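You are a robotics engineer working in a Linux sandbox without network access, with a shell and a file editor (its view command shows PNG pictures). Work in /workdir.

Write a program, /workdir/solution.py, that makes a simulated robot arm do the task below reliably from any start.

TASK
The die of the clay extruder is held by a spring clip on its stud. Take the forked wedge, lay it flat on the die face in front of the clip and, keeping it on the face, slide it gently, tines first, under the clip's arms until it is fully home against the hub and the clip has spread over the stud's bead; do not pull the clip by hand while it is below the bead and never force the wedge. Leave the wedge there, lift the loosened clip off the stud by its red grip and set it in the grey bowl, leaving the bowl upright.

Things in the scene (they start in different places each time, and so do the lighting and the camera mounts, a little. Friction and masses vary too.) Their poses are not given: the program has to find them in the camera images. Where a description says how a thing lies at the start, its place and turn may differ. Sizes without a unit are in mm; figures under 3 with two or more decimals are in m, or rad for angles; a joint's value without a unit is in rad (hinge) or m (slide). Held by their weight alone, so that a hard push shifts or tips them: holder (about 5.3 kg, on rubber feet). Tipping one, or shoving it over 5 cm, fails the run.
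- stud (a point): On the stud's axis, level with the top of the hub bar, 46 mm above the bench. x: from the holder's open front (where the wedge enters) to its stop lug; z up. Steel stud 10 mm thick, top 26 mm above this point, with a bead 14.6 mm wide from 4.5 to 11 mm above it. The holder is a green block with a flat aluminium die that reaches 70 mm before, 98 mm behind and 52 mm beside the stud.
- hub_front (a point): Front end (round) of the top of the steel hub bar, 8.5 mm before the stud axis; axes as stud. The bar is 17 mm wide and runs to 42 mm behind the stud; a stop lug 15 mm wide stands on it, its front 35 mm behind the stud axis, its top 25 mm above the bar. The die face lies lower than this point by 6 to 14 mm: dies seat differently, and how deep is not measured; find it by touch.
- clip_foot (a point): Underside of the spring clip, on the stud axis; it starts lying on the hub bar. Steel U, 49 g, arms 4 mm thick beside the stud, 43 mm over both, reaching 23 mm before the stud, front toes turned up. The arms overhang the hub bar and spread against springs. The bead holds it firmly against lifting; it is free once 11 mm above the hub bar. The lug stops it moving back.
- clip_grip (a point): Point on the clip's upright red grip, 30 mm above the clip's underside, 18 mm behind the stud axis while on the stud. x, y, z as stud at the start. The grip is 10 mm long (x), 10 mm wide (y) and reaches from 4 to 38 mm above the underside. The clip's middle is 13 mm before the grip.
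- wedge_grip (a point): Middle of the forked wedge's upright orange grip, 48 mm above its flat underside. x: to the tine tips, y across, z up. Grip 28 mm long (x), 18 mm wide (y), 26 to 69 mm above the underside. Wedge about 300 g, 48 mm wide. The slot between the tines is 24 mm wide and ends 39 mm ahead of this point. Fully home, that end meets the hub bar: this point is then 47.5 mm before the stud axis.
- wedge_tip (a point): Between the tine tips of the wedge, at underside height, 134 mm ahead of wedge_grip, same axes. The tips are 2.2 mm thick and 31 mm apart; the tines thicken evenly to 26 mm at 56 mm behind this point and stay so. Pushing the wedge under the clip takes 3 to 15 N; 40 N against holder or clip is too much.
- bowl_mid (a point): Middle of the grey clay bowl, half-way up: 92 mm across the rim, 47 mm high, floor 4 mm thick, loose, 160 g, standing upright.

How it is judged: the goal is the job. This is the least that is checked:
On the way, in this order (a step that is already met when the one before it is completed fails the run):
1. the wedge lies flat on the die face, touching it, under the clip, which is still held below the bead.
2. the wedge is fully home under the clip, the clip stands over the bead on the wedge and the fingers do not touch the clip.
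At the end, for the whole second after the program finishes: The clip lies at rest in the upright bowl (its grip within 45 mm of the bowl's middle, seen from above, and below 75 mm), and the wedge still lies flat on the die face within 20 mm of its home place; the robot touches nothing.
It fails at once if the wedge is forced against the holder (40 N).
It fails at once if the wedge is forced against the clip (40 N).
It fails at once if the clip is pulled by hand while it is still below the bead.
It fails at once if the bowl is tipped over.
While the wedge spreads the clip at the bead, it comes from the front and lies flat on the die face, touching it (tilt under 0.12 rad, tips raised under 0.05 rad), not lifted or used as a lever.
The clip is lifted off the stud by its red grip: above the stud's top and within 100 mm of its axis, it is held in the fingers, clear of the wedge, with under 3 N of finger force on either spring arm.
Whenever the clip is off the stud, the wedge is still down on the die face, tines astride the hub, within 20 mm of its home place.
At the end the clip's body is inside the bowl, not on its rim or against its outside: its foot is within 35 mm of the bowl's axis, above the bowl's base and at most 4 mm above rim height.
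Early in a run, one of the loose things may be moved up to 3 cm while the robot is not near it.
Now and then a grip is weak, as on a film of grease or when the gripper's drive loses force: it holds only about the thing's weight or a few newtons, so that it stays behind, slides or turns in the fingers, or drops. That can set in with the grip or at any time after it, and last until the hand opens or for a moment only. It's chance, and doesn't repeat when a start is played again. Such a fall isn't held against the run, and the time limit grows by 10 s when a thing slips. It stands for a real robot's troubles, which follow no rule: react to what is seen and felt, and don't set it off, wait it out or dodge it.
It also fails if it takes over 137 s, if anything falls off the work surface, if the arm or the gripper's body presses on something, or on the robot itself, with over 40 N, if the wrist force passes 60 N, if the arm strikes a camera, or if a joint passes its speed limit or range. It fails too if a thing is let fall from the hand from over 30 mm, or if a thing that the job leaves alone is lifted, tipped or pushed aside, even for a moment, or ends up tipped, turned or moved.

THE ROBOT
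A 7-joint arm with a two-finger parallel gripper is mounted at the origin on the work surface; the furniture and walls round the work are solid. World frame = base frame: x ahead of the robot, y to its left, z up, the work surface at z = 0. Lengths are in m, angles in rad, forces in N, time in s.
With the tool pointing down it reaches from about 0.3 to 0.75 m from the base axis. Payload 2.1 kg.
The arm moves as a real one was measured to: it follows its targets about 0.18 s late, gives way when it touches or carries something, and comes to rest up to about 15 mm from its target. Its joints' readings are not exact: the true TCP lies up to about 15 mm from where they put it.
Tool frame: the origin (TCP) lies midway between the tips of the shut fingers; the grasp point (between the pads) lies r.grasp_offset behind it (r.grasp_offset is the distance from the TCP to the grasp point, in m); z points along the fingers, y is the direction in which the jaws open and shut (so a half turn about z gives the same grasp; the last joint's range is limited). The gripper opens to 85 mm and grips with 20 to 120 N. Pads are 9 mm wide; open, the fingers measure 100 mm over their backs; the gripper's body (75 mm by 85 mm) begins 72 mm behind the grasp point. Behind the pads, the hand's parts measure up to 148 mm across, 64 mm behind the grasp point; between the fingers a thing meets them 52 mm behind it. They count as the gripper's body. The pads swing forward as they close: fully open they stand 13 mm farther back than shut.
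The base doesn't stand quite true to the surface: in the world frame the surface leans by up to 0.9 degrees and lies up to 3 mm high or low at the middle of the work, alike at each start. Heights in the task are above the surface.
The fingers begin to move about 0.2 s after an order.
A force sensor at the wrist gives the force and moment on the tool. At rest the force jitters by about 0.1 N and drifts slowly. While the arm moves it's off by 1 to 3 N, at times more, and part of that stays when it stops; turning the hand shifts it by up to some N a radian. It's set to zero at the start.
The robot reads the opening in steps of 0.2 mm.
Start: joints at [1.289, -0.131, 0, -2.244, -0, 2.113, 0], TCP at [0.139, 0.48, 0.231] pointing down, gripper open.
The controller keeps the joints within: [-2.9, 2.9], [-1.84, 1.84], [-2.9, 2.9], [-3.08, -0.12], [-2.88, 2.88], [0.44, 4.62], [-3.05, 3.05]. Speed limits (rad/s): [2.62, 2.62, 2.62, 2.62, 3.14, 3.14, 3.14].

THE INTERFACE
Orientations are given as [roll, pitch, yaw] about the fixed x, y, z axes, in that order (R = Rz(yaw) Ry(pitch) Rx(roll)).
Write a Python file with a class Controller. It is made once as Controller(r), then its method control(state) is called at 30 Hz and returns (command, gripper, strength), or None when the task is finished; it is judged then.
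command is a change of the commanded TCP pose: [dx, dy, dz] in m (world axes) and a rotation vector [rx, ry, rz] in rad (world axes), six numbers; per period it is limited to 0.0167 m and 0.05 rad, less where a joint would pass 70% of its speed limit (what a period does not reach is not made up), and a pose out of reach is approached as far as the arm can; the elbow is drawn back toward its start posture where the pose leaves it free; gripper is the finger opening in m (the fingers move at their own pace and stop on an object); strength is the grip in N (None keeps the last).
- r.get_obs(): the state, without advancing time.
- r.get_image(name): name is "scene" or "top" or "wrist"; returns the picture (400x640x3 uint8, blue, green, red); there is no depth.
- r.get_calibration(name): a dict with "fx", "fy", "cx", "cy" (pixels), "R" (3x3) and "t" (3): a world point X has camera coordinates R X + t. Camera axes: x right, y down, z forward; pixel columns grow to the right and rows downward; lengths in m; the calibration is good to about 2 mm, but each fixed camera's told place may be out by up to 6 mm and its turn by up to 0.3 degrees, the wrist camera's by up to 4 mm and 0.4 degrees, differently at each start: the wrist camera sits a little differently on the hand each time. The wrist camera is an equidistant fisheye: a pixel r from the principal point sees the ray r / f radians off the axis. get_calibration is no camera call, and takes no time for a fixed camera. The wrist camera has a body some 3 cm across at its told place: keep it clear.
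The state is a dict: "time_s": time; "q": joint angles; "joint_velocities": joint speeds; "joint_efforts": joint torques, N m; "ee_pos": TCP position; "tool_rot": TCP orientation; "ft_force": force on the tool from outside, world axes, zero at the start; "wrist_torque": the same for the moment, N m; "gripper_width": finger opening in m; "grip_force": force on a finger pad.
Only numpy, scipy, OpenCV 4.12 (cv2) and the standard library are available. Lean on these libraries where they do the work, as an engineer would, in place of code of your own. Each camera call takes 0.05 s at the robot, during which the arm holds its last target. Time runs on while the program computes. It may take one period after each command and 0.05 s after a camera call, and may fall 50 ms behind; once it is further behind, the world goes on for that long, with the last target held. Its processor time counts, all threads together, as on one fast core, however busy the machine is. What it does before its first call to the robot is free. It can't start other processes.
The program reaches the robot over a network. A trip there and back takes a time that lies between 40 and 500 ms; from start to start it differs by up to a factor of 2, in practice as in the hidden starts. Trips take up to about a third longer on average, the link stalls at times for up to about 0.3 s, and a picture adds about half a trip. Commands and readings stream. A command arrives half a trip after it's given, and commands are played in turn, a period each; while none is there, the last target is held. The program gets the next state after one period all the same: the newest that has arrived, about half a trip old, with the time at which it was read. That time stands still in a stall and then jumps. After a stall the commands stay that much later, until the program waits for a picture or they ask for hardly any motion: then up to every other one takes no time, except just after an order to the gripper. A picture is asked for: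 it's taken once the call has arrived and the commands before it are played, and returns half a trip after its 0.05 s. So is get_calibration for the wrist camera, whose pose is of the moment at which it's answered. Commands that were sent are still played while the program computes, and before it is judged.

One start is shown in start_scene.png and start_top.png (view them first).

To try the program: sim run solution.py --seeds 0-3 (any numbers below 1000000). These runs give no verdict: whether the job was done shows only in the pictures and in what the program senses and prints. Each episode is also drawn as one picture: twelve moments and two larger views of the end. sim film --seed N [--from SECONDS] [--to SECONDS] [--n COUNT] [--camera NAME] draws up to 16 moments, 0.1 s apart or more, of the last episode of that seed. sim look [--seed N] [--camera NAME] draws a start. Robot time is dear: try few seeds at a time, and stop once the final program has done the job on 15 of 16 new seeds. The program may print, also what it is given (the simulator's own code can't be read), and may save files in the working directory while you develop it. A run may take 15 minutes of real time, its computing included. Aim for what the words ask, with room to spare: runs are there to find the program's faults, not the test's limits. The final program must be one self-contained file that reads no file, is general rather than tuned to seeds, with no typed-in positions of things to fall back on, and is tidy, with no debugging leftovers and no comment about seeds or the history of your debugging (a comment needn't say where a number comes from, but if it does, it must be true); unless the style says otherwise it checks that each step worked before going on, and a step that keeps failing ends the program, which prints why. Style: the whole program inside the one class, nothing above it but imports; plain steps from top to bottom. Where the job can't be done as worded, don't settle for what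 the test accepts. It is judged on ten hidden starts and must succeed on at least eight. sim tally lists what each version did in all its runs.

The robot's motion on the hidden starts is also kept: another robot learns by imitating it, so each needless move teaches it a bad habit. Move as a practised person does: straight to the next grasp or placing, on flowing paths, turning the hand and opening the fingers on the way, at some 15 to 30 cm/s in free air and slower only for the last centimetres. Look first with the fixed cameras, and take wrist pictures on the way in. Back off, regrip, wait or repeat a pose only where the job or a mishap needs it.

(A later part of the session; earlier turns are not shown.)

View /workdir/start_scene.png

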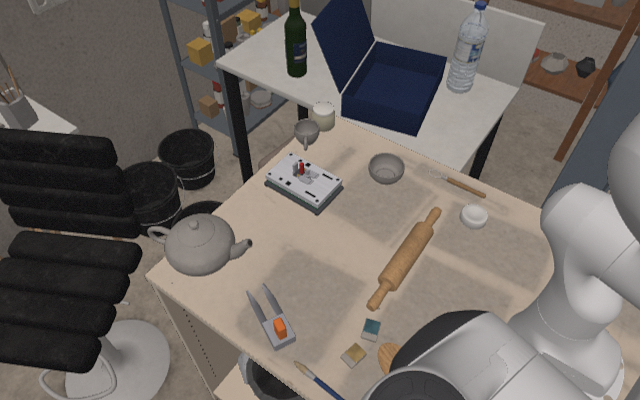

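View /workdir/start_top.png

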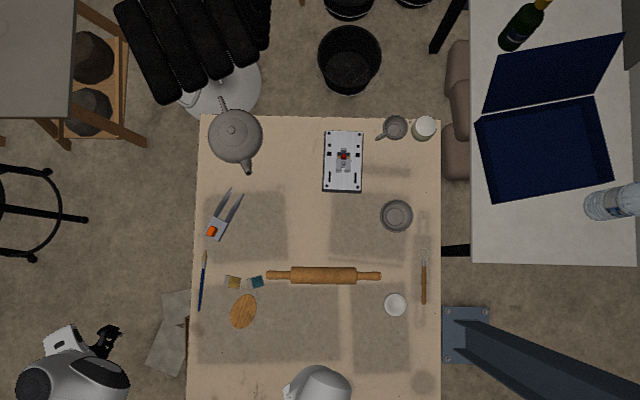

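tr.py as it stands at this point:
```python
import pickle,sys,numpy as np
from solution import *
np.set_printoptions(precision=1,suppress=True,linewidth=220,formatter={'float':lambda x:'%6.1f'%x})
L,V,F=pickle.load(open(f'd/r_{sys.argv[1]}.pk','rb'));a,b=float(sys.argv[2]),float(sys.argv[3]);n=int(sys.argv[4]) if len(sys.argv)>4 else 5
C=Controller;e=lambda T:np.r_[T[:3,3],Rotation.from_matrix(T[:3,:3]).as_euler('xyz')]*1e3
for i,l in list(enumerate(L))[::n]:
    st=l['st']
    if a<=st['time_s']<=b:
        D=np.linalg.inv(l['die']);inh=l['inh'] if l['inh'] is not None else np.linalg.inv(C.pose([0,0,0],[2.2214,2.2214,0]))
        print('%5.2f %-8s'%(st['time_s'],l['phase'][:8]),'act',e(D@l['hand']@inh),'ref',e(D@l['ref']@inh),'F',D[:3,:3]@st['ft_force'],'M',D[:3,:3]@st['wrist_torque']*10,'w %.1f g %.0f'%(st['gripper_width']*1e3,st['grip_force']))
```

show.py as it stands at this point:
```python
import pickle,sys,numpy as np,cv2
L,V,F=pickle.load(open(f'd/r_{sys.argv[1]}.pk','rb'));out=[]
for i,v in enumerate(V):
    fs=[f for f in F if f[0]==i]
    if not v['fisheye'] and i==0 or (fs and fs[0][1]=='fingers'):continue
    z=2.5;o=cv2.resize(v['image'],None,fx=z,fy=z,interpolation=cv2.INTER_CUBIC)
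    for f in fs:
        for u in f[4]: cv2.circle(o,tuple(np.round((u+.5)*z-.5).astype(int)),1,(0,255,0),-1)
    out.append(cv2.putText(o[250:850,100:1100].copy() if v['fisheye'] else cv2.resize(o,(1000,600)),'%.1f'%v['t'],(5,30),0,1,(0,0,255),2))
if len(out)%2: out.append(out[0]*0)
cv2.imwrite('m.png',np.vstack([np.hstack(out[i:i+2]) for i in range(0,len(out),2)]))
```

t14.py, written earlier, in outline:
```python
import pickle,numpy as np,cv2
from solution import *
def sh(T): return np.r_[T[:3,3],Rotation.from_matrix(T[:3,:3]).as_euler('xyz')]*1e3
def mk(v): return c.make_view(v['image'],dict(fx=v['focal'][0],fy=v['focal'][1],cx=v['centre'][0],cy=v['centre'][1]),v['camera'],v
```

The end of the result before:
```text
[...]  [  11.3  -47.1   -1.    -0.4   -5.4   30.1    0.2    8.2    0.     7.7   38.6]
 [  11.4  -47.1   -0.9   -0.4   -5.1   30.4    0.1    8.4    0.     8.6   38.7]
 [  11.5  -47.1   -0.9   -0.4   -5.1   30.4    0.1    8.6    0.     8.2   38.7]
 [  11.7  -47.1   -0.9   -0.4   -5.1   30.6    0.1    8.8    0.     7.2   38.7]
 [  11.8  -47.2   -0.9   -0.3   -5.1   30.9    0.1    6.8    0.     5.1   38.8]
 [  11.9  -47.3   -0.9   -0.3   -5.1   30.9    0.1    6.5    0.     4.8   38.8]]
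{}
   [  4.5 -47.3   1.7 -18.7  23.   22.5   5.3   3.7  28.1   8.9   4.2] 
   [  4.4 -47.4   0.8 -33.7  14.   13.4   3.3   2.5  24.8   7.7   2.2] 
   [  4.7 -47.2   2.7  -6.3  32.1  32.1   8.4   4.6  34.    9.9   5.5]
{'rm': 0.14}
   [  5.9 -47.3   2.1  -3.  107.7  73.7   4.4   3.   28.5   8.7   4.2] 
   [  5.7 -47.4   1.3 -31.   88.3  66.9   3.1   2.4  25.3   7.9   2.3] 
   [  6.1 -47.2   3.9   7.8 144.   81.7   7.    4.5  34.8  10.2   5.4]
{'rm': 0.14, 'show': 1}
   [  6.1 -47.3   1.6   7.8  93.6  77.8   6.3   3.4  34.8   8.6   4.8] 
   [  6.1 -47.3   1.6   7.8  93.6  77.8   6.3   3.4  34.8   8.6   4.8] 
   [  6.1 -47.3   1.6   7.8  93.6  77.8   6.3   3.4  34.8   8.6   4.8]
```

```bash
cd /workdir; cat > go.sh <<'E'
cat solution.py wrap.txt > dev.py; sim run dev.py --seeds $1 > out_$1.txt; grep -E "^seed .*: |peaks|Mishap|Stopped|Done|PUSH|inhand|log |settle|Error|return_to|put_" out_$1.txt | sed 's/(forces.*limit)//'
E
sh go.sh 100-107
```

```text
seed 100: ran (26.91 s, 0.5 s of it while the program computed)
  peaks : {'wrist_N': 14.9, 'joint_speed': 0.34}
    Done: the clip is in the bowl.
    PUSH beadF 14.0 pitch -17..29 |y| 1.4 tipz -0.6..2.8 end -54.2 bowlF 6.6 turn 0.00
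    inhand [-0.2 -1.1 -0.1 -3.   8.4 -2.6]
    log 605_-29 room 0.25 depth 0.009792942361781007 t 24.725
seed 101: ran (29.07 s, 1.12 s of it while the program computed)
  peaks : {'wrist_N': 13.8, 'joint_speed': 0.26}
    Done: the clip is in the bowl.
    PUSH beadF 12.5 pitch -6..32 |y| 1.9 tipz -1.8..0.4 end -47.5 bowlF 4.6 turn 0.00
    inhand [-0.4  1.2  1.4 -4.7  8.8 -1.7]
    log 531_-72 room 0.19100000000000014 depth 0.008015330421206376 t 26.15
seed 102: ran (30.44 s, 0.48 s of it while the program computed)
  peaks : {'wrist_N': 15.68, 'joint_speed': 0.42}
    Done: the clip is in the bowl.
    PUSH beadF 14.0 pitch -6..104 |y| 2.5 tipz -1.2..0.9 end -48.4 bowlF 8.3 turn 0.00
    inhand [-0.2 -1.7 -1.2  4.1  2.5 -2.6]
    log 512_38 room 0.16600000000000012 depth 0.011793771603195495 t 28.225
seed 103: ran (26.62 s, 0.53 s of it while the program computed)
  peaks : {'wrist_N': 14.25, 'joint_speed': 0.3}
    Done: the clip is in the bowl.
    PUSH beadF 13.1 pitch -10..25 |y| 1.8 tipz -1.5..1.1 end -50.0 bowlF 7.5 turn 0.01
    inhand [  0.6   2.7   6.3 -46.2  -8.    4.5]
    log 547_-98 room 0.21800000000000017 depth 0.012896589375832622 t 24.5
seed 104: ran (27.72 s, 0.52 s of it while the program computed)
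  peaks : {'wrist_N': 14.89, 'joint_speed': 0.42}
    Done: the clip is in the bowl.
    PUSH beadF 13.8 pitch -12..26 |y| 1.1 tipz -0.4..1.9 end -53.8 bowlF 4.3 turn 0.00
    inhand [-0.3 -0.2 -0.5  4.8  2.2 -3.2]
    log 567_64 room 0.25 depth 0.007076153106542464 t 25.65
seed 105: ran (28.31 s, 0.52 s of it while the program computed)
  peaks : {'wrist_N': 15.76, 'joint_speed': 0.32}
    Done: the clip is in the bowl.
    PUSH beadF 14.1 pitch -15..35 |y| 2.1 tipz -1.6..0.7 end -48.2 bowlF 7.2 turn -0.00
    inhand [-0.5 -0.6  0.2 -1.   7.  -1.4]
    log 588_-20 room 0.25 depth 0.008780760076824747 t 26.2083
seed 106: ran (30.77 s, 0.5 s of it while the program computed)
  peaks : {'wrist_N': 15.07, 'joint_speed': 0.44}
    Done: the clip is in the bowl.
    PUSH beadF 14.1 pitch -14..31 |y| 1.2 tipz -0.9..0.7 end -47.9 bowlF 7.8 turn -0.00
    inhand [-0.3  3.3 -3.1 10.8  4.3 -4.5]
    log 581_-61 room 0.25 depth 0.014 t 28.4833
seed 107: ran (27.68 s, 0.48 s of it while the program computed)
  peaks : {'wrist_N': 15.77, 'joint_speed': 0.29}
    Done: the clip is in the bowl.
    PUSH beadF 14.3 pitch -11..25 |y| 2.2 tipz -1.6..1.6 end -47.7 bowlF 8.1 turn -0.00
    inhand [-0.3 -0.   1.3  0.9  8.5 -2.9]
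    log 522_-57 room 0.18600000000000014 depth 0.009637663908204745 t 25.6833
seed 100 drawn, picture: /workdir/pics/film_20_100.png
seed 101 drawn, picture: /workdir/pics/film_20_101.png
seed 102 drawn, picture: /workdir/pics/film_20_102.png
seed 103 drawn, picture: /workdir/pics/film_20_103.png
seed 104 drawn, picture: /workdir/pics/film_20_104.png
seed 105 drawn, picture: /workdir/pics/film_20_105.png
seed 106 drawn, picture: /workdir/pics/film_20_106.png
seed 107 drawn, picture: /workdir/pics/film_20_107.png
```

```bash
cd /workdir; grep -A16 -E "^seed (100|104|103): " out_100-107.txt | grep -E "seed|die|wedge \["; python3 tr.py 605_-29 6.8 16 6 | cut -c1-175; python3 show.py 547_-98; cp m.png m2.png;  python3 show.py 605_-29
```

View /workdir/m2.png

```text
seed 100: ran (26.91 s, 0.5 s of it while the program computed)
        die [ 605.5  -28.7   36.    -0.     0.  -281. ] 0.92
        wedge [ 439.1  130.7    0.     0.    -0.  -197.8] 0.96
        wedge [ 452.1  142.6    2.5    6.3  -17.  -216.5] 0.82
        wedge [ 429.2   24.9   73.9    2.2   -5.2 -281.4] 0.77
        die [ 624.2  -20.3   38.5   -2.6   23.  -263.6] 0.74
        die [ 616.4  -24.2   35.4   -6.1   -2.7 -282.5] 0.96
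seed 103: ran (26.62 s, 0.53 s of it while the program computed)
        die [546.5 -97.9  36.    0.    0.  220.8] 0.95
        wedge [ 373.4  216.7    0.     0.     0.  -320. ] 0.96
        wedge [ 385.1  209.5    6.1   16.6  -13.8 -315.4] 0.77
        wedge [ 360.4 -130.9   67.7   54.2    4.8  209. ] 0.72
        die [ 555.3 -116.9   34.5  -25.7   -5.   209.2] 0.97
        die [ 552.8 -116.4   37.4  -23.9   -7.8  209.3] 0.98
seed 104: ran (27.72 s, 0.52 s of it while the program computed)
        die [ 566.8   63.9   36.    -0.     0.  -225.7] 0.93
        wedge [ 441.9 -198.1   -0.    -0.     0.   530.7] 0.91
        wedge [ 454.  -207.2    4.4  -11.9   -5.1  525. ] 0.79
        wedge [ 387.3  107.1   76.4   -3.9   -3.2 -230.5] 0.76
        die [ 590.1   59.5   41.2    5.5   13.5 -226. ] 0.82
        die [ 583.2   59.    39.1   -7.7  -11.4 -229.5] 0.94
 6.85 lay_wedg act [-196.5  124.9   -5.0   12.4  -10.6   63.3] ref [-187.1   34.5   38.5    0.0   -0.0   18.2] F [  -0.1    0.8   -4.2] M [   0.0    1.2    0.0] w 25.4 g 80
 7.08 lay_wedg act [-193.1  107.5   36.7    8.0   -2.7   49.2] ref [-184.3    3.3   38.5    0.0   -0.0    1.8] F [  -0.2    1.6   -2.2] M [   2.2    0.9    0.0] w 25.4 g 80
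 7.29 lay_wedg act [-185.4   49.0   41.0   -2.1    2.0   15.9] ref [-184.0   -0.0   38.5    0.0   -0.0   -0.0] F [   0.6   -1.1   -3.2] M [  -1.0    0.1    0.1] w 25.4 g 80
 8.13 lay_wedg act [-200.8   -7.6   30.8    5.2  -28.2  -18.6] ref [-200.0   -7.1   30.5    5.1  -27.4  -17.5] F [   0.0   -0.1   -3.5] M [  -0.5    0.4   -0.0] w 25.4 g 80
 8.33 lay_wedg act [-200.7   -7.8   30.8    5.2  -28.2  -19.2] ref [-188.7   -4.8   26.6    3.4  -16.8  -11.7] F [   0.2   -0.1   -3.3] M [  -0.2    0.1    0.1] w 25.4 g 80
 8.52 lay_wedg act [-200.8   -7.7   30.7    4.7  -28.1  -18.7] ref [-170.6   -1.1   18.4    0.7    0.1   -2.6] F [  -0.1   -0.2   -3.1] M [  -0.4    0.7    0.0] w 25.4 g 80
 8.72 lay_wedg act [-193.8   -6.5   27.7    0.1  -24.0  -18.1] ref [-165.2   -0.0    8.4    0.0    5.0   -0.0] F [  -0.5   -0.1   -3.0] M [  -0.5    1.3    0.1] w 25.4 g 80
 8.92 lay_wedg act [-174.6   -3.4   21.0   -5.5  -10.0  -11.7] ref [-165.0   -0.0    2.1    0.0    5.0    0.0] F [   0.4    0.1   -2.6] M [  -0.3   -0.5   -0.1] w 25.4 g 80
 9.12 lay_wedg act [-166.2   -0.7   10.4   -5.4    3.4   -5.8] ref [-165.0   -0.0    0.7    0.0    5.0    0.0] F [   0.3   -0.1   -3.5] M [  -0.1   -1.3    0.1] w 25.4 g 80
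 9.33 lay_wedg act [-165.9    0.4    2.5   -3.0    5.1   -4.0] ref [-165.0   -0.0    0.7    0.0    5.0    0.0] F [   0.0   -0.3   -3.8] M [  -0.2   -0.6   -0.0] w 25.4 g 80
 9.53 lay_wedg act [-165.1    0.6    0.5   -2.0    3.3   -4.4] ref [-165.0   -0.0    0.7    0.0    5.0    0.0] F [   0.3    0.1   -3.2] M [  -0.0   -1.0   -0.0] w 25.4 g 80
 9.72 lay_wedg act [-165.2    0.5    0.3   -1.9    3.8   -4.8] ref [-165.0   -0.0    0.7    0.0    5.0    0.0] F [   0.0   -0.0   -1.8] M [   0.2   -2.7    0.0] w 25.4 g 81
 9.93 push_wed act [-165.3    0.4    0.5   -1.7    4.3   -5.0] ref [-163.2   -0.0    0.7    0.0    5.0   -0.0] F [   0.0    0.1   -0.9] M [   0.2   -3.9   -0.1] w 25.4 g 81
10.13 push_wed act [-165.3    0.5    0.5   -1.3    4.5   -5.1] ref [-156.7    0.0    0.7    0.0    5.0   -0.0] F [   0.1   -0.0   -0.7] M [   0.1   -4.1   -0.0] w 25.4 g 81
10.31 push_wed act [-165.4    0.4    0.2   -1.3    5.1   -5.3] ref [-150.2   -0.0    0.7    0.0    5.0   -0.0] F [  -1.0    0.0    1.5] M [   0.6   -4.1    0.2] w 25.4 g 81
10.53 push_wed act [-161.7    0.3    0.3   -1.9    5.1   -4.4] ref [-146.5   -0.0    0.7    0.0    5.0   -0.0] F [  -1.2    0.1    1.8] M [   0.5   -2.4    0.2] w 25.4 g 81
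10.73 push_wed act [-154.1   -0.4    0.4   -3.3    4.7   -2.5] ref [-138.9    0.0    0.7    0.0    5.0   -0.0] F [  -1.4    0.0    1.8] M [   0.5   -2.8    0.2] w 25.4 g 81
10.93 push_wed act [-147.4   -0.7    0.5   -3.8    3.0   -1.3] ref [-132.2    0.0    0.7    0.0    5.0   -0.0] F [  -1.3   -0.0    1.4] M [   0.6   -2.7    0.1] w 25.4 g 81
11.11 push_wed act [-140.8   -0.9    0.6   -3.7    2.1   -0.4] ref [-125.6    0.0    0.7    0.0    5.0   -0.0] F [  -1.4    0.4    1.4] M [   0.5   -2.5    0.1] w 25.4 g 81
11.31 push_wed act [-132.7   -1.0    0.7   -3.3    1.6    0.3] ref [-117.5   -0.0    0.7    0.0    5.0   -0.0] F [  -1.1    0.3    1.1] M [   0.3   -2.5    0.0] w 25.4 g 81
11.53 push_wed act [-126.7   -0.8    1.3   -3.1    5.5    0.6] ref [-111.5   -0.0    0.7    0.0    5.0   -0.0] F [  -3.4    0.3    2.6] M [  -0.2    2.6   -0.0] w 25.4 g 81
11.72 push_wed act [-124.6   -0.7    2.3   -3.7   14.7    0.5] ref [-109.4   -0.0    0.7    0.0    5.0   -0.0] F [  -6.4   -0.4    4.0] M [  -0.5   10.7   -0.5] w 25.4 g 81
11.92 push_wed act [-122.2   -0.6    3.3   -4.1   22.0    0.8] ref [-107.0   -0.0    0.7    0.0    5.0   -0.0] F [  -8.2   -0.5    4.8] M [  -0.7   15.0   -0.4] w 25.4 g 82
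12.12 push_wed act [-119.3   -0.4    3.8   -4.4   25.7    1.1] ref [-104.1    0.0    0.7    0.0    5.0   -0.0] F [ -10.9   -0.6    5.8] M [  -0.9   21.4   -0.8] w 25.4 g 82
12.32 push_wed act [-118.2   -0.2    4.3   -4.5   28.8    0.7] ref [-107.8   -0.0    0.7    0.0    5.0   -0.0] F [ -13.6   -0.8    6.2] M [  -1.3   28.5   -0.9] w 25.4 g 82
12.53 push_wed act [-105.5   -0.7    3.6   -1.8   15.8   -0.5] ref [ -90.3   -0.0    0.7    0.0    5.0   -0.0] F [  -1.2    0.2   -0.5] M [  -1.0   -1.8    0.0] w 25.4 g 81
12.72 push_wed act [ -85.7   -1.4    1.3    1.9   -7.3   -1.6] ref [ -70.5   -0.0    0.7    0.0    5.0   -0.0] F [   0.1   -0.2   -0.7] M [  -0.6   -2.2    0.1] w 25.4 g 81
12.93 push_wed act [ -79.5   -0.7    0.7    3.5  -15.1   -2.0] ref [ -64.3   -0.0    0.7    0.0    5.0   -0.0] F [  -2.3   -0.4   -1.6] M [  -2.3    2.3   -0.5] w 25.4 g 81
13.09 push_wed act [ -69.6   -0.9    0.3    3.6  -17.3   -2.6] ref [ -54.4   -0.0    0.7    0.0    5.0   -0.0] F [  -1.5   -0.8    1.0] M [  -2.1   -0.6   -0.5] w 25.4 g 81
13.32 push_wed act [ -57.4   -1.1    0.9    2.3  -13.6   -2.8] ref [ -48.6   -0.0    0.7    0.0    5.0   -0.0] F [  -1.3   -0.8    1.3] M [  -3.1   -2.2   -0.7] w 25.4 g 81
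13.53 push_wed act [ -54.2   -1.2    2.0    0.6   -4.1   -3.3] ref [ -45.4   -0.0    0.7    0.0    5.0   -0.0] F [  -5.0   -1.3    3.0] M [  -4.6    6.9   -1.0] w 25.4 g 81
13.72 relax    act [ -54.2   -1.4    3.7   -1.8    9.3   -3.5] ref [ -54.2   -1.4    3.7   -1.8    9.3   -3.5] F [  -6.9   -1.3    4.4] M [  -4.3   10.9   -1.0] w 25.4 g 81
13.93 relax    act [ -54.1   -1.5    5.0   -3.9   19.7   -3.8] ref [ -54.2   -1.4    3.7   -1.8    9.3   -3.5] F [  -8.9   -1.5    5.6] M [  -5.0   17.5   -1.0] w 25.4 g 82
14.09 leave_we act [ -53.9   -1.5    5.6   -4.3   24.0   -4.3] ref [ -54.2   -1.4    3.7   -1.8    9.3   -3.5] F [ -10.4   -1.8    5.6] M [  -5.6   20.8   -1.0] w 25.4 g 82
14.33 leave_we act [ -54.0   -1.6    5.7   -4.2   25.0   -4.5] ref [ -54.2   -1.4    3.7   -1.8    9.3   -3.5] F [  -9.8   -1.6    5.4] M [  -4.6   19.2   -0.7] w 25.4 g 82
14.53 leave_we act [ -54.3   -1.6    5.8   -4.2   25.2   -4.5] ref [ -54.2   -1.4    3.7   -1.8    9.3   -3.5] F [  -4.2   -1.0    2.9] M [  -2.9    4.6   -0.8] w 25.4 g 81
14.73 leave_we act [ -54.7   -1.6    5.2   -3.8   23.6   -4.8] ref [ -54.2   -1.4    3.9   -1.8    9.3   -3.5] F [   0.3    0.1   -0.2] M [  -0.4   -1.8    0.1] w 37.5 g 0
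14.93 leave_we act [ -53.5   -0.7    5.1   -2.4   18.7   -3.9] ref [ -54.3   -1.5   11.3   -2.1   11.4   -3.7] F [  -0.2   -0.1    0.3] M [  -0.3   -0.8    0.0] w 40.1 g 0
15.09 leave_we act [ -53.3   -0.4    5.1   -2.1   18.1   -3.5] ref [ -54.6   -1.6   33.7   -2.9   17.4   -4.4] F [  -0.2   -0.1    0.0] M [  -0.2   -0.8    0.0] w 40.1 g 0
15.33 leave_we act [ -52.8    0.2    6.5   -1.4   15.8   -3.0] ref [ -46.3   -1.4   50.0   -2.7   18.4   -4.0] F [   0.1    0.1   -0.6] M [  -0.4   -0.8    0.0] w 40.1 g 0
15.52 leave_we act [ -53.3    0.4   19.9   -0.6   12.8   -4.5] ref [ -22.9   -0.5   49.8   -0.6    8.9   -1.6] F [  -0.0   -0.0   -0.9] M [  -0.5   -0.8    0.0] w 40.1 g 0
15.72 leave_we act [ -52.4    0.5   46.4    0.4   14.0   -5.2] ref [   2.4    0.5   46.8    1.7   -2.1    1.1] F [  -0.4    0.1    1.0] M [  -0.3   -0.1    0.0] w 40.1 g 0
15.90 leave_we act [ -39.2    1.2   54.5    2.6    7.7   -8.5] ref [  16.0    1.0   45.3    2.9   -7.9    2.5] F [  -0.7    0.2    1.1] M [  -0.3   -0.1    0.0] w 40.1 g 0
```

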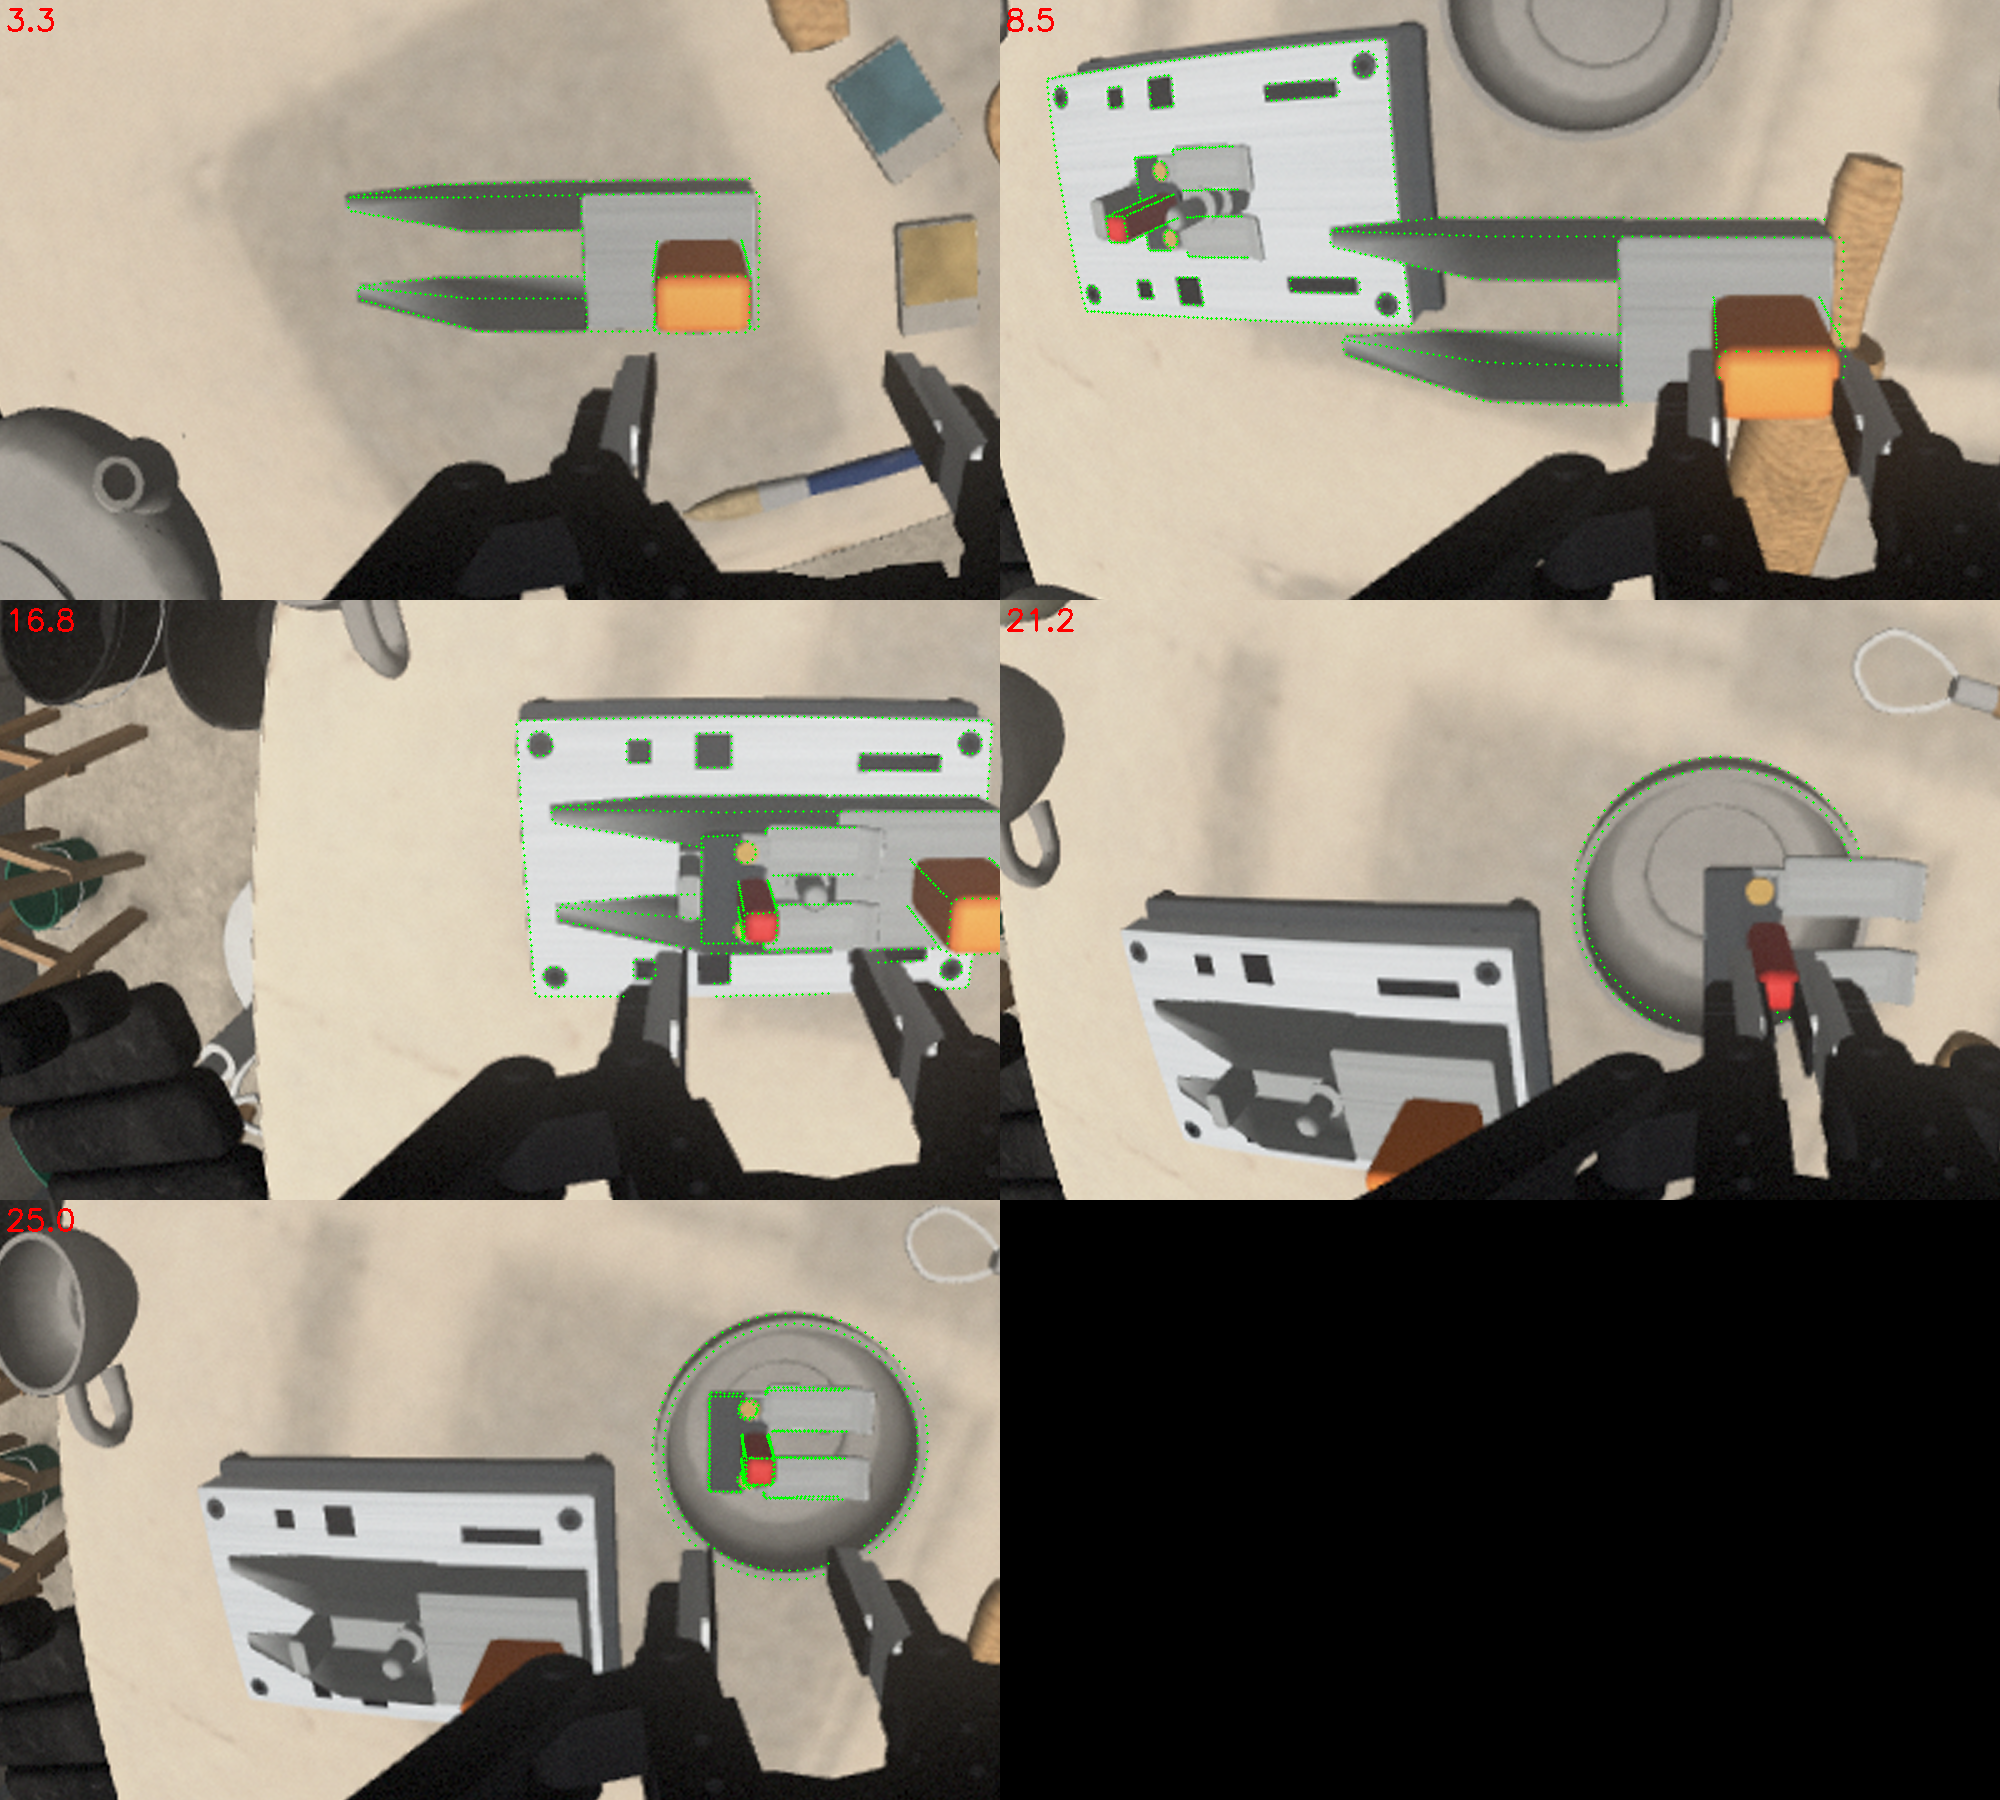

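```bash
cd /workdir; cat > t19.py <<'E'
from t14 import *
import glob
names='heel half top slot sh kink tip to ti gx gy gz vx vy front tt'.split();p0=np.array([-20,24,26,12,78,98,134,20.5,15.5,13.5,8.5,68.5,14,8,39,2.2])
def lines(p):
    heel,h,top,sl,sh_,k,tip,to,ti,gx,gy,gz,vx,vy,fr,tt=p
    Ls=[c.rectangle((fr+heel)/2,0,top,fr-heel,2*h),c.rectangle(0,0,gz,2*gx,2*gy),[(heel,h,0),(heel,-h,0)]]
    for s in(1,-1):
        T=[(39,h*s,top),(sh_,h*s,top),(tip,to*s,tt),(tip,ti*s,tt),(sh_,sl*s,top),(39,sl*s,top)];U=[(39,h*s,0),(k,h*s,0),(tip,to*s,0),(tip,ti*s,0),(k,sl*s,0),(39,sl*s,0)]
        Ls+=[T,[(heel,h*s,0)]+U]+[[(x,vy*s,26),(x,vy*s,66)] for x in(-vx,vx)]
    return np.array([(a,b) for l in Ls for a,b in zip(l[:-1],l[1:])],float)
S0=lines(p0);idx=[];u=[]
for i,(a,b) in enumerate(S0):
    n=max(1,round(np.linalg.norm(b-a)/2.5));idx+=[i]*n;u+=list((np.arange(n)+.5)/n)
idx=np.array(idx);u=np.array(u)[:,None];pts=lambda p:(lambda S:(S[idx,0]*(1-u)+S[idx,1]*u)/1e3)(lines(p));dirs=(S0[:,1]-S0[:,0])[idx];dirs/=np.linalg.norm(dirs,axis=1)[:,None]
D=[]
for f in sorted(glob.glob('d/r_*.pk')):
    if f[4:-3] in('515_74','604_80'):continue
    L,V,F=pickle.load(open(f,'rb'));W=[x for x in F if x[1]=='wedge' and x[0]>0]
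    for k,w in enumerate(W):
        view=mk(V[w[0]]);home=k==len(W)-1;T=w[2]
        if home:
            die=[x for x in F if x[1]=='die'][-1][2];view=c.hidden_by(view,c.clip_model,die@c.pose([0,0,.026]))
        D.append([view,T,np.array([.002,.003,3e-4,1e-3,1e-3,.03] if home else [.01,.01,.01,.02,.02,.05]),np.zeros(6),f[4:-3],k])
p=p0.copy()
for span in(3,2,1.5,1.5,1.5):
    H=np.diag(1/np.full(len(p),1.5)**2);g=H@(p0-p);rows=[];FO=np.zeros((len(S0),2))
    for d in D:
        view,T,sp,x=d[:4];P=pts(p);ps=lambda x:T@c.pose(*np.split(x*sp,2));m=c.in_sight(c.hidden_by(view,c.wedge_model,ps(x)),c.apply(ps(x),pts(p0)))
        px,n=c.outline(view,P[m],dirs[m],ps(x));st=np.arange(-span,span+.01,.125);ct=c.contrast(view,px[:,None]+st[:,None]*n[:,None],n[:,None],.75);pk=ct.argmax(1);w=np.clip(ct.max(1)-.25,0,1)*(pk>0)*(pk<len(st)-1);e=px+st[pk,None]*n
        r=lambda x,p:((c.project(view,c.apply(ps(x),pts(p)[m]))-e)*n).sum(1);r0=r(x,p);np.add.at(FO,idx[m],np.c_[w>.1,w*0+1]);w=w/np.hypot(1,r0*3/span)
        Jx=np.array([(r(x+q,p)-r0)/1e-3 for q in np.eye(6)*1e-3]).T*w[:,None];Jp=np.array([(r(x,p+q)-r0)/1e-3 for q in np.eye(len(p))*1e-3]).T*w[:,None];r0=r0*w
        A=np.linalg.inv(Jx.T@Jx+np.eye(6));bx=-Jx.T@r0-x;B=Jx.T@Jp;H+=Jp.T@Jp-B.T@A@B;g+=-Jp.T@r0-B.T@A@bx;rows.append((A,bx,B))
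    dp=np.linalg.solve(H,g);p+=dp
    for d,(A,bx,B) in zip(D,rows): d[3]=d[3]+A@(bx-B@dp)
print(dict(zip(names,p.round(1).tolist())))
for s,f in zip(S0,FO):
    if f[1]>20: print(s.ravel(),'%.2f'%(f[0]/f[1]),f[1])
for d in D:
    if d[5]<2: print(d[4],d[5],d[3]*d[2]*1e3)
E
python3 t19.py
```

```text
{'heel': -19.2, 'half': 24.2, 'top': 25.4, 'slot': 12.1, 'sh': 79.7, 'kink': 98.2, 'tip': 136.1, 'to': 22.1, 'ti': 15.4, 'gx': 13.8, 'gy': 8.5, 'gz': 66.8, 'vx': 13.8, 'vy': 7.0, 'front': 38.8, 'tt': 0.9}
[ 39.  24.  26.  39. -24.  26.] 0.96 511.0
[ 39. -24.  26. -20. -24.  26.] 0.98 936.0
[-20. -24.  26. -20.  24.  26.] 0.88 475.0
[-20.  24.  26.  39.  24.  26.] 0.72 381.0
[13.5  8.5 68.5 13.5 -8.5 68.5] 0.91 202.0
[ 13.5  -8.5  68.5 -13.5  -8.5  68.5] 0.91 418.0
[-13.5  -8.5  68.5 -13.5   8.5  68.5] 0.97 204.0
[-13.5   8.5  68.5  13.5   8.5  68.5] 0.95 295.0
[39. 24. 26. 78. 24. 26.] 0.98 531.0
[ 78.   24.   26.  134.   20.5   2.2] 0.98 918.0
[134.   20.5   2.2 134.   15.5   2.2] 1.00 78.0
[134.   15.5   2.2  78.   12.   26. ] 0.30 910.0
[78. 12. 26. 39. 12. 26.] 0.02 400.0
[134.   15.5   0.   98.   12.    0. ] 0.95 546.0
[98. 12.  0. 39. 12.  0.] 0.89 680.0
[-14.   8.  26. -14.   8.  66.] 0.89 36.0
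[14.  8. 26. 14.  8. 66.] 1.00 367.0
[ 39. -24.  26.  78. -24.  26.] 0.06 624.0
[ 78.  -24.   26.  134.  -20.5   2.2] 0.48 936.0
[134.  -20.5   2.2 134.  -15.5   2.2] 1.00 78.0
[134.  -15.5   2.2  78.  -12.   26. ] 0.93 910.0
[ 78. -12.  26.  39. -12.  26.] 1.00 416.0
[-20. -24.   0.  39. -24.   0.] 1.00 936.0
[ 39. -24.   0.  98. -24.   0.] 1.00 936.0
[ 98.  -24.    0.  134.  -20.5   0. ] 0.97 546.0
[-14.  -8.  26. -14.  -8.  66.] 1.00 623.0
[14. -8. 26. 14. -8. 66.] 0.73 623.0
479_-79 0 [-0.2  0.5 -1.6  0.8  2.3 -1.2]
479_-79 1 [ 0.2  0.8 -2.2 -8.1  2.3 -0.6]
490_1 0 [ -0.5   0.2  -0.9 -10.5   8.9   1.8]
490_1 1 [-0.8  0.1 -0.1 -7.  10.9  4.3]
512_38 0 [ -1.    0.3  -1.6 -13.4   4.5   1.2]
512_38 1 [-1.  -0.1  0.8 -5.1 17.4  4.9]
522_-57 0 [ 0.4  0.6 -2.6 -8.1 -7.6 -2.4]
522_-57 1 [-0.5  0.4 -0.6 -5.1  7.9  1.5]
531_-72 0 [ 0.4  0.8 -2.2 -4.7 -7.2 -4.6]
531_-72 1 [-0.7  0.3 -0.4 -5.8 11.   2.7]
532_23 0 [-1.4 -0.1  1.2 -4.4 26.3  5.1]
532_23 1 [-1.2  0.3 -0.3 -3.8  9.6  2.7]
547_-98 0 [ 0.3  0.8 -1.6  0.8 -7.2 -4.9]
547_-98 1 [ 0.5  1.1 -3.2 -2.2  8.4  2.2]
559_10 0 [  0.5   0.6  -1.5  -4.2 -11.4  -5.8]
559_10 1 [-0.4  0.5 -0.8 -3.2  2.1 -0. ]
567_64 0 [ -1.    0.1  -0.9 -11.6  17.    5. ]
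567_64 1 [-1.  -0.1  0.9 -5.2 17.9  4.8]
581_-61 0 [-0.7  0.1 -0.  -5.3 14.   2.8]
581_-61 1 [-1.  -0.2  1.  -8.  17.9  6.1]
588_-20 0 [-0.3  0.3 -0.9 -7.   6.3  0.6]
588_-20 1 [-0.9  0.   0.6 -4.8 14.7  3.5]
596_-30 0 [-0.5  0.3 -0.6 -5.7  5.9 -0.2]
596_-30 1 [-0.8  0.   0.6 -6.5 15.1  3.8]
605_-29 0 [-0.3  0.5 -0.8 -2.6  3.3 -1.2]
605_-29 1 [-0.7 -0.   0.7 -4.9 13.9  3. ]
```

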